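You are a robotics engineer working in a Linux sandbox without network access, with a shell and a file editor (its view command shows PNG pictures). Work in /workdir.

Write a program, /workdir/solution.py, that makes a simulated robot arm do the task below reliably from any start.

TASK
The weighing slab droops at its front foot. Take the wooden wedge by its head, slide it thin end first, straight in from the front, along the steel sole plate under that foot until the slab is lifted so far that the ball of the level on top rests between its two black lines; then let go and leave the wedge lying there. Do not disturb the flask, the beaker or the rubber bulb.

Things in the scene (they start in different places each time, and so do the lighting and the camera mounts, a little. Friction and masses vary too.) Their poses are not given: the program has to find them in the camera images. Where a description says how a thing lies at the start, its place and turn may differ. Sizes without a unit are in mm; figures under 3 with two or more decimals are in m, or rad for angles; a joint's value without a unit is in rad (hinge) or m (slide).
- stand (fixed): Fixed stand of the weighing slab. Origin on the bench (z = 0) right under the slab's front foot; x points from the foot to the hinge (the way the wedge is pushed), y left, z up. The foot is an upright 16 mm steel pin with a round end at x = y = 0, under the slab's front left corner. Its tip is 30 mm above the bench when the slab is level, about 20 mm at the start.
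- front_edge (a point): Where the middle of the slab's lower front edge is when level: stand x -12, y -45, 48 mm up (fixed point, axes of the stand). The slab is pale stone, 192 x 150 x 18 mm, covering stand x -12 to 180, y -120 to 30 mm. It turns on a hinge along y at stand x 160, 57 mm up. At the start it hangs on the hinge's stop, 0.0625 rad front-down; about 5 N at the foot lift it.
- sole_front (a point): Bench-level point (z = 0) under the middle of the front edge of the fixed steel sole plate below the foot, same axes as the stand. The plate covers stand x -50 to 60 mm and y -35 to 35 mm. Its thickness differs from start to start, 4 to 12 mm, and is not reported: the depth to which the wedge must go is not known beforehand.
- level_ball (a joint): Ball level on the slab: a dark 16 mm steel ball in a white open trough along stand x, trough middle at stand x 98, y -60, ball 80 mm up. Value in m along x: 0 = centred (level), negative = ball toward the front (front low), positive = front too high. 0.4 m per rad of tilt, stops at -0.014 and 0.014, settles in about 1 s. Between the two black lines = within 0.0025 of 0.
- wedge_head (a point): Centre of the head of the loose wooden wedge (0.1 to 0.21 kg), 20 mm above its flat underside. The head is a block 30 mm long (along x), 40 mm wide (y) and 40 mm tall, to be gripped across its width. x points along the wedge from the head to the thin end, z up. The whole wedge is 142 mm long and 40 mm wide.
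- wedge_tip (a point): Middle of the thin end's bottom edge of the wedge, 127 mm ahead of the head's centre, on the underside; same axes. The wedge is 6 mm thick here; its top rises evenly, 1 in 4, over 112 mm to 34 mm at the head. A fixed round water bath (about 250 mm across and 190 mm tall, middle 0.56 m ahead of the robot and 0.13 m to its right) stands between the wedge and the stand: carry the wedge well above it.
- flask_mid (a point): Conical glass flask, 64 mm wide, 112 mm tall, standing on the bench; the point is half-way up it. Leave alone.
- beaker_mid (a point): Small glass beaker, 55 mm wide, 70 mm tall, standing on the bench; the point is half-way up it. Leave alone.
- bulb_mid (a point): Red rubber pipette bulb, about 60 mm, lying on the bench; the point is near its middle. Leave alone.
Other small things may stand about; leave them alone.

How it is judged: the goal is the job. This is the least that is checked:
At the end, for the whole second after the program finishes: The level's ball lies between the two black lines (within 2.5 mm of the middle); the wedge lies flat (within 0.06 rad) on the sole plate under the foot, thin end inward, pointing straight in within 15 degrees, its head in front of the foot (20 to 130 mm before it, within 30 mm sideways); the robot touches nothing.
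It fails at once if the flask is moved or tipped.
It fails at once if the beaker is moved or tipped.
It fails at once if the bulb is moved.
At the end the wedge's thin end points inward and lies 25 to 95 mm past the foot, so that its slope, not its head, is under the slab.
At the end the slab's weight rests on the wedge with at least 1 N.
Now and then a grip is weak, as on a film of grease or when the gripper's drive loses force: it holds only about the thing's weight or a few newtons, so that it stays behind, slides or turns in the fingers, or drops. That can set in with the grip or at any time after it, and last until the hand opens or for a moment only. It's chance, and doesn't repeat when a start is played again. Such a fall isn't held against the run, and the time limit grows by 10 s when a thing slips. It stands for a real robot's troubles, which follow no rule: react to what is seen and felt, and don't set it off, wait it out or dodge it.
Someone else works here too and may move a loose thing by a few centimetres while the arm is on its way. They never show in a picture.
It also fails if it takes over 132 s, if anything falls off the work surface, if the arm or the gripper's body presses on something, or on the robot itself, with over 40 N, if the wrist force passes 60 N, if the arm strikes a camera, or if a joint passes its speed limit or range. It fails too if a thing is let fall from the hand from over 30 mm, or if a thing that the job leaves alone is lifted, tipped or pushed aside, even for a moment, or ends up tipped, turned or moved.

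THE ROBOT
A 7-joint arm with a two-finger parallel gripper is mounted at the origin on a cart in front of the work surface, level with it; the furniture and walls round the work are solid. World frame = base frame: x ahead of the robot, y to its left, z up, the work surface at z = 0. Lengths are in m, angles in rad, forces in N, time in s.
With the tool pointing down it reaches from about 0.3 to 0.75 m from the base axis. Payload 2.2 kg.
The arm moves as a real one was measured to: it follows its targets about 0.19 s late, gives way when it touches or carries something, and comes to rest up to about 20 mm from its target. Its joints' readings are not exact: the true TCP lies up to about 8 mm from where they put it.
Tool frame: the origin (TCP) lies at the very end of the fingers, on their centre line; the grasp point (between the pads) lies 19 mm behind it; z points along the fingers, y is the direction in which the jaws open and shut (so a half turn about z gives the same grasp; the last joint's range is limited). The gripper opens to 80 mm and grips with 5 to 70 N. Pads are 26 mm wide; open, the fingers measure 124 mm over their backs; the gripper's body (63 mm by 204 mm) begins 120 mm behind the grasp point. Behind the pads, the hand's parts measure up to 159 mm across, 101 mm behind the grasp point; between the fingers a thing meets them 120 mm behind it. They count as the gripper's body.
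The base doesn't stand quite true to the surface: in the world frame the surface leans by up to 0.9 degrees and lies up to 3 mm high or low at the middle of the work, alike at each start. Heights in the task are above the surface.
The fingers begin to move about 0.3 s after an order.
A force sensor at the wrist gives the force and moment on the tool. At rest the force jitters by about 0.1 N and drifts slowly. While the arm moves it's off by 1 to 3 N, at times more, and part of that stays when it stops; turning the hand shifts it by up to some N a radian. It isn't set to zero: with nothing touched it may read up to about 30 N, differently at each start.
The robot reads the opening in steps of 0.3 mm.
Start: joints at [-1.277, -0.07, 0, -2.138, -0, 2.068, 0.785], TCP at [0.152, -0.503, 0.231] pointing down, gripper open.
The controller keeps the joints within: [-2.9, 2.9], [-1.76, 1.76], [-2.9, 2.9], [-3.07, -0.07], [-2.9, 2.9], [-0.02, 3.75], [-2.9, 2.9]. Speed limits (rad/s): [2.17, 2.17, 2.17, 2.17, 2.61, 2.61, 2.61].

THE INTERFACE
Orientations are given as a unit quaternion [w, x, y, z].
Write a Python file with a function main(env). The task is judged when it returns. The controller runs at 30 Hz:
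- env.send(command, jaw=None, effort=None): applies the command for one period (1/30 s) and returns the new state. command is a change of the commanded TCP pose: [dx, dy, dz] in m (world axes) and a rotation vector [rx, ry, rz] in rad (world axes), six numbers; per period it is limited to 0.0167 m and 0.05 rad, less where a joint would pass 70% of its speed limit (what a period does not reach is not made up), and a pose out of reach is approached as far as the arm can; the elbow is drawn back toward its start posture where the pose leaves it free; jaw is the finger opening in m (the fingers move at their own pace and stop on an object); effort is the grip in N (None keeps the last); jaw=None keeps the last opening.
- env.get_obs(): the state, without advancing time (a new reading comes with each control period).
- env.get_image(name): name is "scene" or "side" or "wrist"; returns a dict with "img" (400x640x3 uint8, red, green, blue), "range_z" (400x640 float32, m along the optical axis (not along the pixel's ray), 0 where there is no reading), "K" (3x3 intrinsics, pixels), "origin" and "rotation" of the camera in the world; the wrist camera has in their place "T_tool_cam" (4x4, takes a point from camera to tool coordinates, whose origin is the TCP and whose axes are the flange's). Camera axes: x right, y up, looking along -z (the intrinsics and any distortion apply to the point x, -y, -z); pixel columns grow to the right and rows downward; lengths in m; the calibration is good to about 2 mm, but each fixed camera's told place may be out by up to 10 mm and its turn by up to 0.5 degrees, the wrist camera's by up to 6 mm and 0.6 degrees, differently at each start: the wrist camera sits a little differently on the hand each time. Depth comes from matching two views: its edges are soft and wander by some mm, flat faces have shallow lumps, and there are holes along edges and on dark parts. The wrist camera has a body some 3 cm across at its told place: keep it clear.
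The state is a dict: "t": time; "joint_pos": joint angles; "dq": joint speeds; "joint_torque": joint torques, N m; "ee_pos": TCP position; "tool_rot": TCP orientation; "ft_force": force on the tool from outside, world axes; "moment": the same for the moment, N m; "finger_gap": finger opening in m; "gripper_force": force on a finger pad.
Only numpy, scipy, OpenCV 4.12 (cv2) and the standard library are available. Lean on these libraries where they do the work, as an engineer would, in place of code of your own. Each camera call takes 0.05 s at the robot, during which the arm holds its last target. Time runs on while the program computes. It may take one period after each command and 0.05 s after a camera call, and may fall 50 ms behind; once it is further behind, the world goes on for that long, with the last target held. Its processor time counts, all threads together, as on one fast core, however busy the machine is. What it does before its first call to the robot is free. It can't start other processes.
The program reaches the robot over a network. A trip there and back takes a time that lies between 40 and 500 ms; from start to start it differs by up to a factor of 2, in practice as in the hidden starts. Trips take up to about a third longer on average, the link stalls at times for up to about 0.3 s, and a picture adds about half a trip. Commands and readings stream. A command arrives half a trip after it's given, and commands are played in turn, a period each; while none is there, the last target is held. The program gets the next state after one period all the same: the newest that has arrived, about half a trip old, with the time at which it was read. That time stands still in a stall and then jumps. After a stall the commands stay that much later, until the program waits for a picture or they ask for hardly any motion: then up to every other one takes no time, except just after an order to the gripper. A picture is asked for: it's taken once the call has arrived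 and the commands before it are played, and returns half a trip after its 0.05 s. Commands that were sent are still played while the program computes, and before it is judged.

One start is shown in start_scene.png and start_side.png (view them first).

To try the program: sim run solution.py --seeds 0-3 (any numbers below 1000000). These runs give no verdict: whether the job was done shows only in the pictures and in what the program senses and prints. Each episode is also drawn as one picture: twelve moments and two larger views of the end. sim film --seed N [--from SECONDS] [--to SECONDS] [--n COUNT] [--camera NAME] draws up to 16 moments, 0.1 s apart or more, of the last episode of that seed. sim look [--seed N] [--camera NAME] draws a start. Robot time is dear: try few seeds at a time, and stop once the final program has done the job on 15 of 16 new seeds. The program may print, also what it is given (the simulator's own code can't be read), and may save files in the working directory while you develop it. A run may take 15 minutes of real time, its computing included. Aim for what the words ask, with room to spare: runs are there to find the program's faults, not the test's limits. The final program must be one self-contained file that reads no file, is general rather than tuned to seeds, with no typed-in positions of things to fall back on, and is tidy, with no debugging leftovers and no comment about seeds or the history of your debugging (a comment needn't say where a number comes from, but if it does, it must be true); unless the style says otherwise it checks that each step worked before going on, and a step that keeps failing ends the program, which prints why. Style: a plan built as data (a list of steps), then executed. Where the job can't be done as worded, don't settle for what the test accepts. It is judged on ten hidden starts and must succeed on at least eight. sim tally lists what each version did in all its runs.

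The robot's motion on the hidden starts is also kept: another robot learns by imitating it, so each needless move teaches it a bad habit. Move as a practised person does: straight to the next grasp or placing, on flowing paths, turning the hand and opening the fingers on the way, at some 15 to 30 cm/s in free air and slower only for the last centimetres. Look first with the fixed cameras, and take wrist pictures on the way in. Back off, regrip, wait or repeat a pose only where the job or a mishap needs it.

View /workdir/start_scene.png

View /workdir/start_side.png

```bash
cd /workdir; ls -la; sim --help; sim run --help; sim look --help; nproc; python3 -V
```

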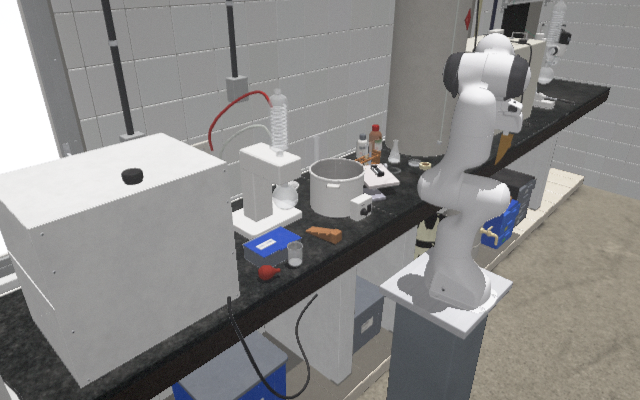

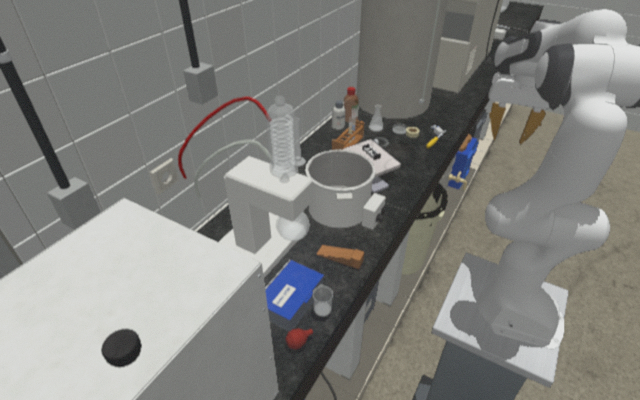

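```text
total 796
drwxr-xr-x  3 agent agent   4096 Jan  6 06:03 .
drwxr-xr-x 23 root  root    4096 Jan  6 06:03 ..
drwxr-xr-x  2 agent agent   4096 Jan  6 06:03 pics
-rw-r--r--  1 agent agent 390718 Jan  1  1970 start_scene.png
-rw-r--r--  1 agent agent 407197 Jan  1  1970 start_side.png
usage: sim [-h] {run,look,film,tally} ...

positional arguments:
  {run,look,film,tally}

options:
  -h, --help            show this help message and exit
usage: sim run [-h] [--seeds SEEDS] [--film] program

positional arguments:
  program

options:
  -h, --help     show this help message and exit
  --seeds SEEDS
  --film
usage: sim look [-h] [--seed SEED] [--camera CAMERA]

options:
  -h, --help       show this help message and exit
  --seed SEED
  --camera CAMERA
4
Python 3.13.15
```

```bash
cd /workdir; mkdir -p d; cat > probe.py <<'E'
import numpy as np, pickle, time, os
def main(env):
    o=env.get_obs(); print(o)
    d={n:env.get_image(n) for n in('scene','side','wrist')}
    d['obs']=env.get_obs()
    print(d['obs']['t'])
    for n in ('scene','side','wrist'):
        print({k:v for k,v in d[n].items() if k not in('img','range_z')})
    k=int(abs(d['scene']['origin'][0])*1e6)
    pickle.dump(d,open(f'/workdir/d/p_{k}.pkl','wb')); print(k)
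E
sim run probe.py --seeds 0-5; ls d pics
```

```text
seed 0: ran (3.53 s)
  peaks (forces smoothed over 0.04 s; joint_speed as a share of its limit): {'wrist_N': 0.08, 'joint_speed': 0.0}
  printed:
    {'t': 0.0, 'joint_pos': array([-1.27700130e+00, -6.71295146e-02,  2.26487554e-06, -2.13938281e+00,
           -3.52301987e-07,  2.06819231e+00,  7.85002374e-01]), 'dq': array([-0.00190235, -0.00074639, -0.00142501,  0.00052658,  0.00149274,
            0.00236739, -0.00026887]), 'joint_torque': array([ 2.29813180e-01, -2.86018925e+01,  1.94073186e-01,  2.30334514e+01,
            5.68884998e-01,  2.49640965e+00,  2.26635257e-02]), 'ee_pos': array([ 0.15181091, -0.50176678,  0.22892016]), 'tool_rot': array([-0.00120997,  0.80298862, -0.5959909 , -0.0016306 ]), 'ft_force': array([  5.69006808,  11.02354095, -18.46999495]), 'moment': array([ 0.36579444, -0.00312212,  0.10960056]), 'gripper_force': 0.0, 'finger_gap': 0.08064}
    2.0167
    {'K': array([[458.41288983,   0.        , 319.61012473],
           [  0.        , 458.41288983, 197.77209259],
           [  0.        ,   0.        ,   1.        ]]), 'origin': array([-0.51540009,  1.1167373 ,  0.9049665 ]), 'rotation': array([-0.30285885, -0.19067715,  0.48377882,  0.79867189])}
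    {'K': array([[420.15727163,   0.        , 322.49319347],
           [  0.        , 420.15727163, 197.91303322],
           [  0.        ,   0.        ,   1.        ]]), 'origin': array([0.08058616, 0.87716676, 0.93719903]), 'rotation': array([-0.22087817, -0.10589262,  0.42039796,  0.87365047])}
    {'K': array([[389.79588905,   0.        , 316.16425482],
           [  0.        , 389.79588905, 206.34019395],
           [  0.        ,   0.        ,   1.        ]]), 'T_tool_cam': array([[ 1.96430265e-04,  9.72801363e-01,  2.31640820e-01,
             6.80700834e-02],
           [ 9.99999978e-01, -2.08753250e-04,  2.86874524e-05,
            -2.29994845e-02],
           [ 7.62629667e-05,  2.31640809e-01, -9.72801383e-01,
            -1.85695722e-01],
           [ 0.00000000e+00,  0.00000000e+00,  0.00000000e+00,
             1.00000000e+00]])}
    515400
seed 1: ran (2.67 s)
  peaks (forces smoothed over 0.04 s; joint_speed as a share of its limit): {'wrist_N': 0.08, 'joint_speed': 0.0}
  printed:
    {'t': 0.0, 'joint_pos': array([-1.27699979e+00, -6.71281323e-02,  1.61404888e-07, -2.13938431e+00,
            7.37767157e-08,  2.06819630e+00,  7.84999393e-01]), 'dq': array([-1.60560629e-03,  7.23127299e-06,  2.44659961e-03,  2.28210610e-03,
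            1.74746318e-03,  8.27055018e-04,  3.12507735e-04]), 'joint_torque': array([ 2.31845550e-01, -2.85867698e+01,  2.01343247e-01,  2.30514534e+01,
            5.82356160e-01,  2.50221785e+00,  2.24267439e-02]), 'ee_pos': array([ 0.15181086, -0.50176728,  0.22891908]), 'tool_rot': array([-0.00120985,  0.80298928, -0.59599002, -0.00163   ]), 'ft_force': array([  1.66568727, -10.4468694 ,  -4.76105992]), 'moment': array([ 0.02555022, -0.0150482 ,  0.03140872]), 'gripper_force': 0.0, 'finger_gap': 0.08064}
    1.2417
    {'K': array([[458.41288983,   0.        , 319.61012473],
           [  0.        , 458.41288983, 197.77209259],
           [  0.        ,   0.        ,   1.        ]]), 'origin': array([-0.49750419,  1.13627099,  0.90344466]), 'rotation': array([-0.31995326, -0.19167577,  0.48438308,  0.79136802])}
    {'K': array([[420.15727163,   0.        , 322.49319347],
           [  0.        , 420.15727163, 197.91303322],
           [  0.        ,   0.        ,   1.        ]]), 'origin': array([0.09837974, 0.88208637, 0.96073826]), 'rotation': array([-0.21428593, -0.09792138,  0.4159493 ,  0.87833884])}
    {'K': array([[389.79588905,   0.        , 316.16425482],
           [  0.        , 389.79588905, 206.34019395],
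           [  0.        ,   0.        ,   1.        ]]), 'T_tool_cam': array([[ 1.96430265e-04,  9.72801363e-01,  2.31640820e-01,
             6.80697049e-02],
           [ 9.99999978e-01, -2.08753250e-04,  2.86874524e-05,
            -2.29971010e-02],
           [ 7.62629667e-05,  2.31640809e-01, -9.72801383e-01,
            -1.85702963e-01],
           [ 0.00000000e+00,  0.00000000e+00,  0.00000000e+00,
             1.00000000e+00]])}
    497504
seed 2: ran (3.53 s)
  peaks (forces smoothed over 0.04 s; joint_speed as a share of its limit): {'wrist_N': 0.08, 'joint_speed': 0.0}
  printed:
    {'t': 0.0, 'joint_pos': array([-1.27699776e+00, -6.71280806e-02,  1.13148808e-06, -2.13938295e+00,
           -1.56722708e-06,  2.06819751e+00,  7.85000398e-01]), 'dq': array([ 0.00139192,  0.00081689,  0.00147171, -0.00095283,  0.00149696,
           -0.00020838, -0.00031477]), 'joint_torque': array([ 2.29540360e-01, -2.86006508e+01,  1.78741088e-01,  2.30332864e+01,
            5.73028040e-01,  2.49743601e+00,  6.30587078e-03]), 'ee_pos': array([ 0.15181227, -0.50176785,  0.22891979]), 'tool_rot': array([-0.00120849,  0.80299011, -0.59598891, -0.00162944]), 'ft_force': array([ -0.42465181,  -4.03204187, -15.833899  ]), 'moment': array([ 0.07498464, -0.24183904,  0.05873109]), 'gripper_force': 0.0, 'finger_gap': 0.08064}
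    2.0167
    {'K': array([[458.41288983,   0.        , 319.61012473],
           [  0.        , 458.41288983, 197.77209259],
           [  0.        ,   0.        ,   1.        ]]), 'origin': array([-0.52132734,  1.11972748,  0.90957481]), 'rotation': array([-0.31958106, -0.18722962,  0.48401704,  0.79280548])}
    {'K': array([[420.15727163,   0.        , 322.49319347],
           [  0.        , 420.15727163, 197.91303322],
           [  0.        ,   0.        ,   1.        ]]), 'origin': array([0.10454769, 0.87943676, 0.95654487]), 'rotation': array([-0.22178614, -0.11202916,  0.41294602,  0.87620544])}
    {'K': array([[389.79588905,   0.        , 316.16425482],
           [  0.        , 389.79588905, 206.34019395],
           [  0.        ,   0.        ,   1.        ]]), 'T_tool_cam': array([[ 1.96430265e-04,  9.72801363e-01,  2.31640820e-01,
             6.80620377e-02],
           [ 9.99999978e-01, -2.08753250e-04,  2.86874524e-05,
            -2.29956795e-02],
           [ 7.62629667e-05,  2.31640809e-01, -9.72801383e-01,
            -1.85710479e-01],
           [ 0.00000000e+00,  0.00000000e+00,  0.00000000e+00,
             1.00000000e+00]])}
    521327
seed 3: ran (2.7 s)
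  peaks (forces smoothed over 0.04 s; joint_speed as a share of its limit): {'wrist_N': 0.08, 'joint_speed': 0.0}
  printed:
    {'t': 0.0, 'joint_pos': array([-1.27699922e+00, -6.71283520e-02, -3.75001772e-07, -2.13938312e+00,
            2.10380034e-06,  2.06819550e+00,  7.85000873e-01]), 'dq': array([ 0.00033267,  0.00121739, -0.00014487, -0.00048035,  0.00051381,
           -0.00194801, -0.00057941]), 'joint_torque': array([ 2.44893902e-01, -2.85941928e+01,  1.86636514e-01,  2.30194755e+01,
            5.72634875e-01,  2.50621364e+00,  2.55829284e-02]), 'ee_pos': array([ 0.15181141, -0.5017674 ,  0.22891968]), 'tool_rot': array([-0.00121039,  0.80298855, -0.59599099, -0.00162922]), 'ft_force': array([ 5.1842638 , -0.05167555,  0.42392664]), 'moment': array([-0.00558707, -0.06913851,  0.0386757 ]), 'gripper_force': 0.0, 'finger_gap': 0.08064}
    1.275
    {'K': array([[458.41288983,   0.        , 319.61012473],
           [  0.        , 458.41288983, 197.77209259],
           [  0.        ,   0.        ,   1.        ]]), 'origin': array([-0.51045408,  1.13237162,  0.91389887]), 'rotation': array([-0.32966676, -0.18371242,  0.49002975,  0.78577377])}
    {'K': array([[420.15727163,   0.        , 322.49319347],
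           [  0.        , 420.15727163, 197.91303322],
           [  0.        ,   0.        ,   1.        ]]), 'origin': array([0.08018203, 0.878729  , 0.95405282]), 'rotation': array([-0.24962385, -0.09978476,  0.41675117,  0.86836018])}
    {'K': array([[389.79588905,   0.        , 316.16425482],
           [  0.        , 389.79588905, 206.34019395],
           [  0.        ,   0.        ,   1.        ]]), 'T_tool_cam': array([[ 1.96430265e-04,  9.72801363e-01,  2.31640820e-01,
             6.80666052e-02],
           [ 9.99999978e-01, -2.08753250e-04,  2.86874524e-05,
            -2.29985168e-02],
           [ 7.62629667e-05,  2.31640809e-01, -9.72801383e-01,
            -1.85700194e-01],
           [ 0.00000000e+00,  0.00000000e+00,  0.00000000e+00,
             1.00000000e+00]])}
    510454
seed 4: ran (2.58 s)
  peaks (forces smoothed over 0.04 s; joint_speed as a share of its limit): {'wrist_N': 0.08, 'joint_speed': 0.0}
  printed:
    {'t': 0.0, 'joint_pos': array([-1.27699943e+00, -6.71280688e-02,  7.05567405e-07, -2.13938191e+00,
            3.88409269e-07,  2.06819540e+00,  7.84997600e-01]), 'dq': array([-0.00045979, -0.00080711, -0.00067602,  0.00100517,  0.0012921 ,
           -0.00111978, -0.00058467]), 'joint_torque': array([ 2.34967425e-01, -2.86128897e+01,  1.81110167e-01,  2.30360598e+01,
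            5.65755345e-01,  2.51734482e+00,  2.64238431e-03]), 'ee_pos': array([ 0.15181159, -0.50176782,  0.22892008]), 'tool_rot': array([-0.00120952,  0.80299003, -0.595989  , -0.00162936]), 'ft_force': array([-12.86750119,  -1.04816611,  -3.90834684]), 'moment': array([-0.05581819,  0.35548427,  0.11308836]), 'gripper_force': 0.0, 'finger_gap': 0.08064}
    1.15
    {'K': array([[458.41288983,   0.        , 319.61012473],
           [  0.        , 458.41288983, 197.77209259],
           [  0.        ,   0.        ,   1.        ]]), 'origin': array([-0.50433083,  1.14218449,  0.92862416]), 'rotation': array([-0.32203592, -0.18306864,  0.48417441,  0.79268775])}
    {'K': array([[420.15727163,   0.        , 322.49319347],
           [  0.        , 420.15727163, 197.91303322],
           [  0.        ,   0.        ,   1.        ]]), 'origin': array([0.08721499, 0.88198972, 0.9614606 ]), 'rotation': array([-0.24169611, -0.09895804,  0.42203034,  0.86814785])}
    {'K': array([[389.79588905,   0.        , 316.16425482],
           [  0.        , 389.79588905, 206.34019395],
           [  0.        ,   0.        ,   1.        ]]), 'T_tool_cam': array([[ 1.96430265e-04,  9.72801363e-01,  2.31640820e-01,
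             6.80726687e-02],
           [ 9.99999978e-01, -2.08753250e-04,  2.86874524e-05,
            -2.29964575e-02],
           [ 7.62629667e-05,  2.31640809e-01, -9.72801383e-01,
            -1.85703492e-01],
           [ 0.00000000e+00,  0.00000000e+00,  0.00000000e+00,
             1.00000000e+00]])}
    504330
seed 5: ran (3.65 s)
  peaks (forces smoothed over 0.04 s; joint_speed as a share of its limit): {'wrist_N': 0.08, 'joint_speed': 0.0}
  printed:
    {'t': 0.0, 'joint_pos': array([-1.27699911e+00, -6.71296681e-02,  3.13374528e-07, -2.13938542e+00,
            6.74936533e-07,  2.06819350e+00,  7.84997143e-01]), 'dq': array([-0.0008684 , -0.00170478,  0.00087269,  0.00049494,  0.00140829,
           -0.00327268, -0.00176122]), 'joint_torque': array([  0.24127509, -28.61656275,   0.19497042,  23.01251463,
             0.56302641,   2.4936803 ,   0.02883489]), 'ee_pos': array([ 0.15181106, -0.50176598,  0.22891913]), 'tool_rot': array([-0.00121076,  0.80299011, -0.5959889 , -0.0016308 ]), 'ft_force': array([  2.55883262, -12.97909099,  -2.52468914]), 'moment': array([-0.8666707 , -0.08514189, -0.43117091]), 'gripper_force': 0.0, 'finger_gap': 0.08064}
    2.125
    {'K': array([[458.41288983,   0.        , 319.61012473],
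           [  0.        , 458.41288983, 197.77209259],
           [  0.        ,   0.        ,   1.        ]]), 'origin': array([-0.50659123,  1.14691635,  0.90409262]), 'rotation': array([-0.31684077, -0.19556336,  0.49227067,  0.78678872])}
    {'K': array([[420.15727163,   0.        , 322.49319347],
           [  0.        , 420.15727163, 197.91303322],
           [  0.        ,   0.        ,   1.        ]]), 'origin': array([0.10708494, 0.87132785, 0.94895656]), 'rotation': array([-0.21590601, -0.10523487,  0.40895199,  0.88037974])}
    {'K': array([[389.79588905,   0.        , 316.16425482],
           [  0.        , 389.79588905, 206.34019395],
           [  0.        ,   0.        ,   1.        ]]), 'T_tool_cam': array([[ 1.96430265e-04,  9.72801363e-01,  2.31640820e-01,
             6.80617888e-02],
           [ 9.99999978e-01, -2.08753250e-04,  2.86874524e-05,
            -2.29973162e-02],
           [ 7.62629667e-05,  2.31640809e-01, -9.72801383e-01,
            -1.85705846e-01],
           [ 0.00000000e+00,  0.00000000e+00,  0.00000000e+00,
             1.00000000e+00]])}
    506591
6 run
d:
p_497504.pkl
p_504330.pkl
p_506591.pkl
p_510454.pkl
p_515400.pkl
p_521327.pkl

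pics:
```

```bash
cd /workdir; cat > lib.py <<'E'
import numpy as np, pickle, cv2
from scipy.spatial.transform import Rotation as Ro
def q2R(q): return Ro.from_quat([q[1],q[2],q[3],q[0]]).as_matrix()
def cloud(im,R=None,o=None):
    if R is None: R=q2R(im['rotation']); o=im['origin']
    K=im['K']; z=im['range_z']; v,u=np.mgrid[:400,:640]
    p=np.dstack([(u-K[0,2])/K[0,0]*z,-(v-K[1,2])/K[1,1]*z,-z])
    return p@R.T+o
def ortho(Ps,imgs,x0=0.1,x1=0.95,y0=-0.9,y1=0.6,s=0.002,zmax=0.6):
    H=int((x1-x0)/s);W=int((y1-y0)/s)
    out=np.zeros((H,W,3),np.uint8); hz=np.zeros((H,W,3),np.uint8)
    P=np.vstack([p.reshape(-1,3) for p in Ps]);C=np.vstack([p.reshape(-1,3) for p in imgs])
    m=(P[:,2]>-0.03)&(P[:,2]<zmax);P=P[m];C=C[m];o=np.argsort(P[:,2]);P=P[o];C=C[o]
    r=((x1-P[:,0])/s).astype(int);c=((y1-P[:,1])/s).astype(int);m=(r>=0)&(r<H-1)&(c>=0)&(c<W-1)
    col=cv2.applyColorMap(np.clip(P[m,2]/0.3*255,0,255).astype(np.uint8)[:,None],cv2.COLORMAP_TURBO)[:,0]
    for a,b in((1,1),(0,1),(1,0),(0,0)):
        out[r[m]+a,c[m]+b]=C[m][:,::-1]; hz[r[m]+a,c[m]+b]=col
    return out,hz
keys=[515400,497504,521327,510454,504330,506591]
E
cat > v.py <<'E'
from lib import *
a=[];b=[]
for k in keys:
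    d=pickle.load(open(f'd/p_{k}.pkl','rb'))
    a.append(cv2.resize(d['side']['img'][60:380,230:490,::-1],None,fx=2.3,fy=2.3,interpolation=cv2.INTER_CUBIC))
cv2.imwrite('a.png',np.vstack([np.hstack(a[:3]),np.hstack(a[3:])]))
d=pickle.load(open(f'd/p_{keys[0]}.pkl','rb'))
o,h=ortho([cloud(d[n]) for n in('scene','side')],[d[n]['img'] for n in('scene','side')])
cv2.imwrite('b.png',cv2.resize(np.vstack([o,h]),None,fx=1.7,fy=1.7))
cv2.imwrite('c.png',d['wrist']['img'][...,::-1])
E
python3 v.py
```

View /workdir/a.png

View /workdir/b.png

View /workdir/c.png

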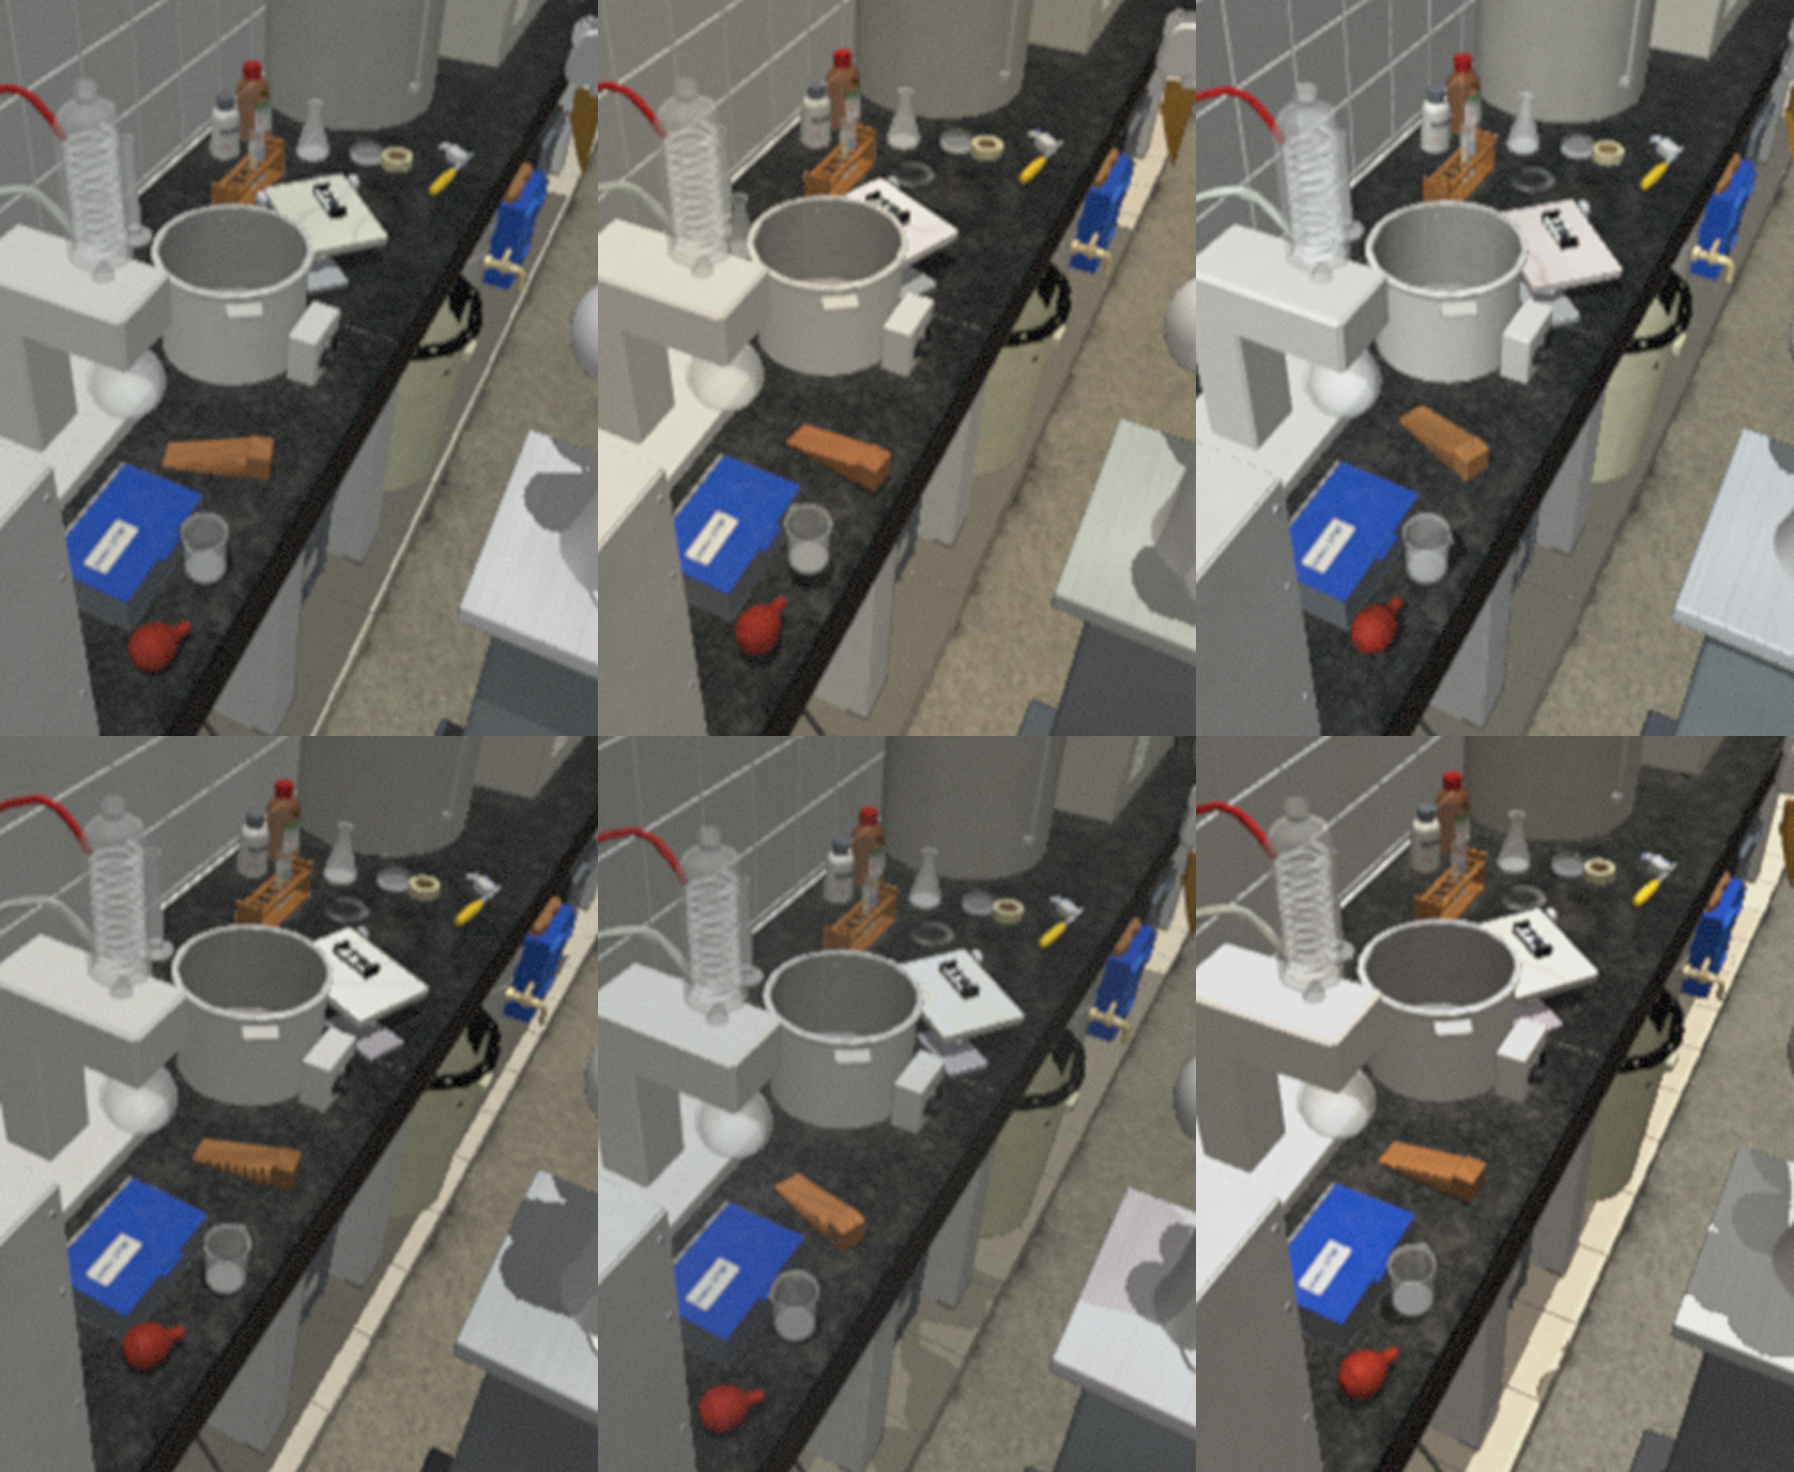

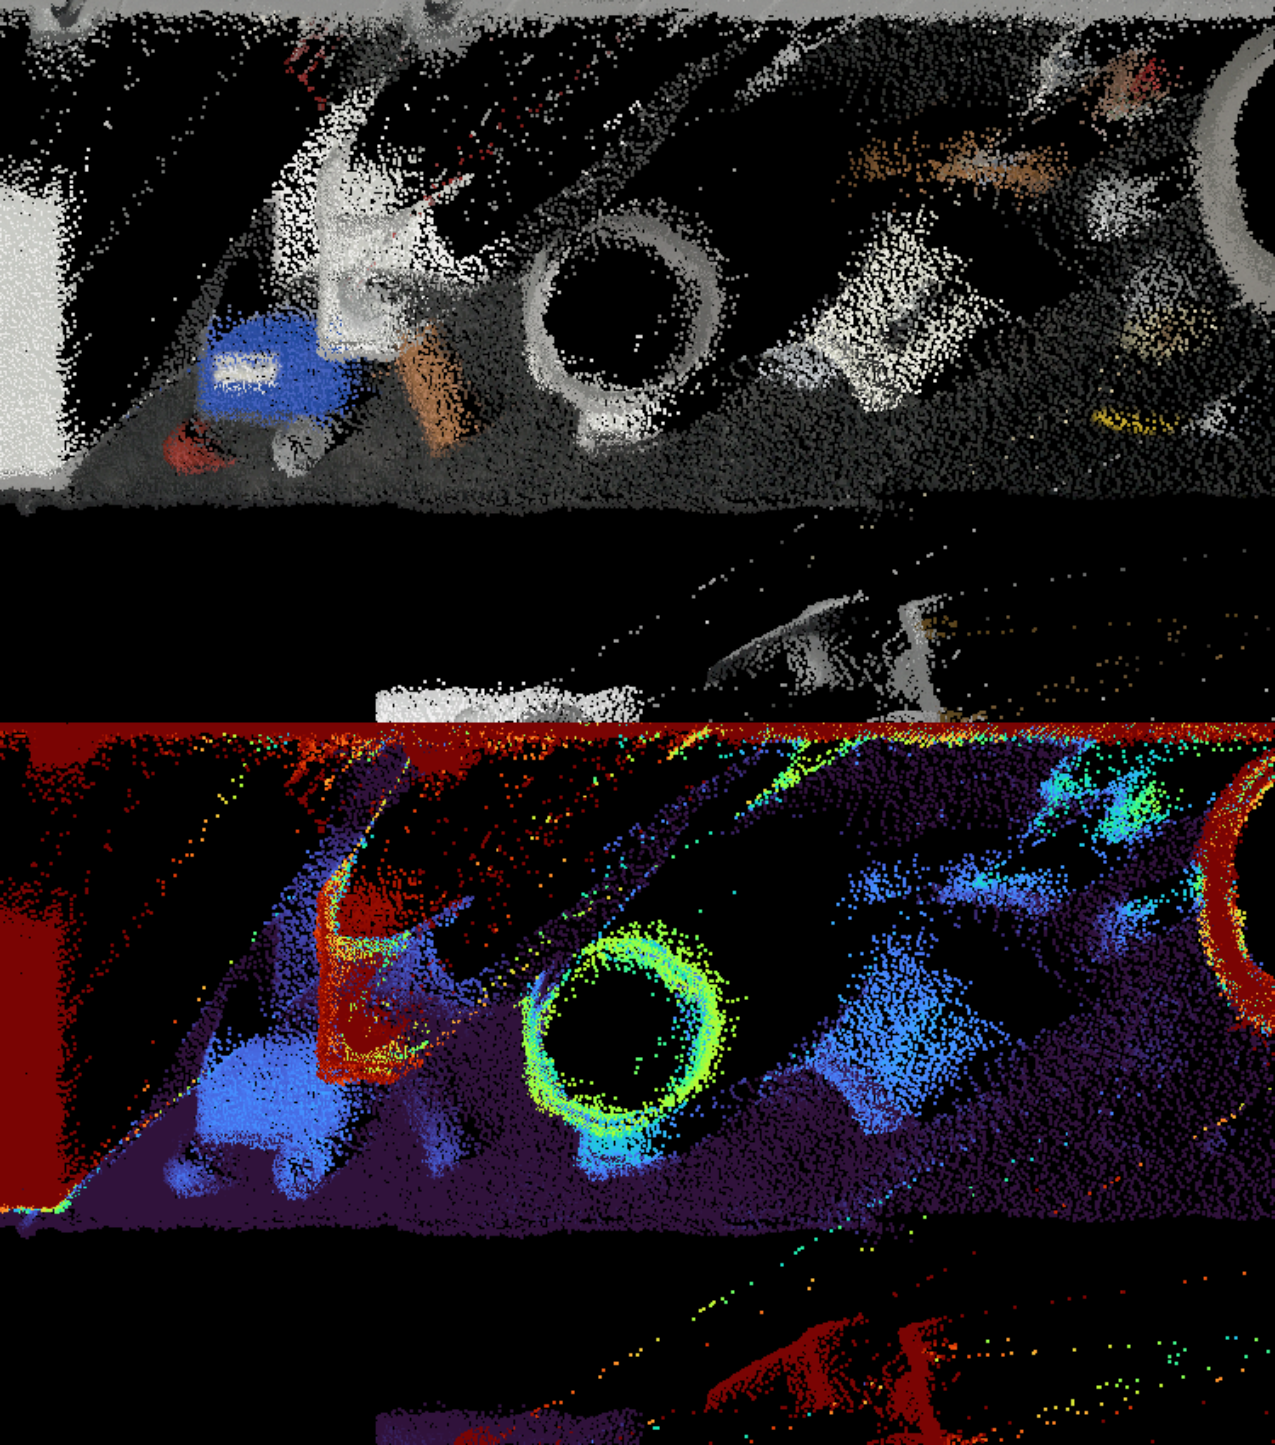

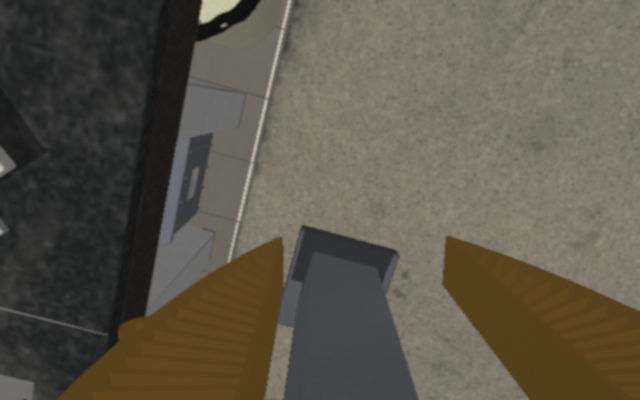

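```bash
cd /workdir; cat > probe2.py <<'E'
import numpy as np, pickle
from scipy.spatial.transform import Rotation as Ro
def q2R(q): return Ro.from_quat([q[1],q[2],q[3],q[0]])
def tool(yaw,tilt): return Ro.from_euler('ZYX',[yaw,-tilt,180],degrees=True)
def main(env):
    d={n:env.get_image(n) for n in('scene','side')}
    o=env.get_obs(); p=o['ee_pos'].copy(); R=q2R(o['tool_rot']); log=[]; d['w']=[]
    for tp,tR,T in [((0.40,-0.38,0.22),tool(-35,25),1.8),((0.37,-0.13,0.3),tool(-10,25),1.6),((0.39,0.08,0.16),tool(0,25),1.8)]:
        n=int(T*30); dp=np.array(tp)-p; dr=(tR*R.inv()).as_rotvec(); s=np.linspace(0,1,n+1); s=np.diff(s**3*(10-15*s+6*s*s))
        for k in list(s)+[0]*25:
            o=env.send(np.r_[dp*k,dr*k]); p=p+dp*k; R=Ro.from_rotvec(dr*k)*R; log.append((p,R.as_quat(),o))
        im=env.get_image('wrist'); im['obs']=env.get_obs(); d['w'].append(im)
        print(o['t'],im['obs']['t'],(o['ee_pos']-p).round(4),(q2R(o['tool_rot'])*R.inv()).as_rotvec().round(4),o['joint_pos'].round(2),o['ft_force'].round(1))
    d['log']=log
    k=int(abs(d['scene']['origin'][0])*1e6)
    pickle.dump(d,open(f'/workdir/d/q_{k}.pkl','wb'))
E
sim run probe2.py --seeds 0-3; cat > v.py <<'E'
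from lib import *
a=[]
for k in keys[:4]:
    d=pickle.load(open(f'd/q_{k}.pkl','rb'))
    a.append(np.hstack([w['img'][...,::-1] for w in d['w']]))
cv2.imwrite('a.png',np.vstack(a))
E
python3 v.py; python3 -c "import matplotlib"; ls pics
```

View /workdir/a.png

```text
seed 0: ran (12.84 s)
  peaks (forces smoothed over 0.04 s; joint_speed as a share of its limit): {'wrist_N': 1.22, 'joint_speed': 0.4}
  printed:
    3.925 4.6833 [ 0.     -0.0013 -0.0039] [ 0.0114  0.0119 -0.0148] [-0.89 -0.24  0.11 -2.54  0.21  2.7   0.47] [  4.2  10.8 -19.4]
    7.1583 7.9333 [ 0.0036 -0.0066 -0.0011] [-0.0097 -0.0037 -0.006 ] [-0.5  -0.93  0.09 -2.82  0.23  2.31  0.42] [  3.8  10.5 -19. ]
    10.5667 11.3083 [-0.0048 -0.0086 -0.0016] [-0.0151  0.01    0.015 ] [-0.08 -0.74  0.49 -3.06  0.46  2.75  0.72] [  3.4   9.8 -19.2]
seed 1: ran (11.37 s)
  peaks (forces smoothed over 0.04 s; joint_speed as a share of its limit): {'wrist_N': 1.02, 'joint_speed': 0.4}
  printed:
    3.4417 3.9 [ 0.     -0.0016 -0.0037] [ 0.0127  0.0098 -0.0153] [-0.88 -0.24  0.1  -2.53  0.21  2.7   0.47] [ 1.7 -9.2 -4. ]
    6.35 6.8167 [ 0.0039 -0.0056 -0.0013] [-0.0094 -0.0034 -0.0037] [-0.49 -0.93  0.09 -2.82  0.23  2.31  0.42] [ 1.4 -8.8 -4.5]
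    9.425 9.95 [-0.0048 -0.0086 -0.0017] [-0.0151  0.0099  0.0149] [-0.08 -0.74  0.49 -3.06  0.46  2.75  0.72] [ 1.6 -8.5 -4.2]
seed 2: ran (12.66 s)
  peaks (forces smoothed over 0.04 s; joint_speed as a share of its limit): {'wrist_N': 1.03, 'joint_speed': 0.4}
  printed:
    3.8417 4.55 [ 0.0001 -0.0016 -0.0041] [ 0.0116  0.0119 -0.0149] [-0.89 -0.24  0.11 -2.53  0.21  2.7   0.47] [ -0.7  -3.6 -15.3]
    7.025 7.8083 [ 0.0036 -0.0066 -0.0011] [-0.0097 -0.0037 -0.0062] [-0.5  -0.93  0.09 -2.82  0.23  2.31  0.42] [ -0.5  -3.3 -15.7]
    10.425 11.15 [-0.0049 -0.0086 -0.0018] [-0.0151  0.0102  0.015 ] [-0.08 -0.74  0.49 -3.06  0.46  2.75  0.72] [ -0.7  -3.5 -15.6]
seed 3: ran (11.42 s)
  peaks (forces smoothed over 0.04 s; joint_speed as a share of its limit): {'wrist_N': 1.02, 'joint_speed': 0.38}; upsets: ['wedge was moved 25 mm at 8.2 s']
  printed:
    3.4333 3.9083 [ 0.0001 -0.0017 -0.0039] [ 0.0127  0.0101 -0.0154] [-0.88 -0.24  0.11 -2.53  0.21  2.7   0.47] [ 4.7 -0.2  0.2]
    6.3417 6.875 [ 0.0038 -0.0057 -0.0013] [-0.0097 -0.0034 -0.0032] [-0.49 -0.93  0.09 -2.82  0.23  2.31  0.42] [ 4.7 -0.   0.2]
    9.525 9.975 [-0.0048 -0.0086 -0.0017] [-0.0151  0.0099  0.0149] [-0.08 -0.74  0.49 -3.06  0.46  2.75  0.72] [ 4.4 -0.3  0.2]
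seed 0 drawn, picture: /workdir/pics/film_10_0.png
seed 1 drawn, picture: /workdir/pics/film_10_1.png
seed 2 drawn, picture: /workdir/pics/film_10_2.png
seed 3 drawn, picture: /workdir/pics/film_10_3.png
4 run
film_10_0.png
film_10_1.png
film_10_2.png
film_10_3.png
Traceback (most recent call last):
  File "<string>", line 1, in <module>
    import matplotlib
ModuleNotFoundError: No module named 'matplotlib'
```

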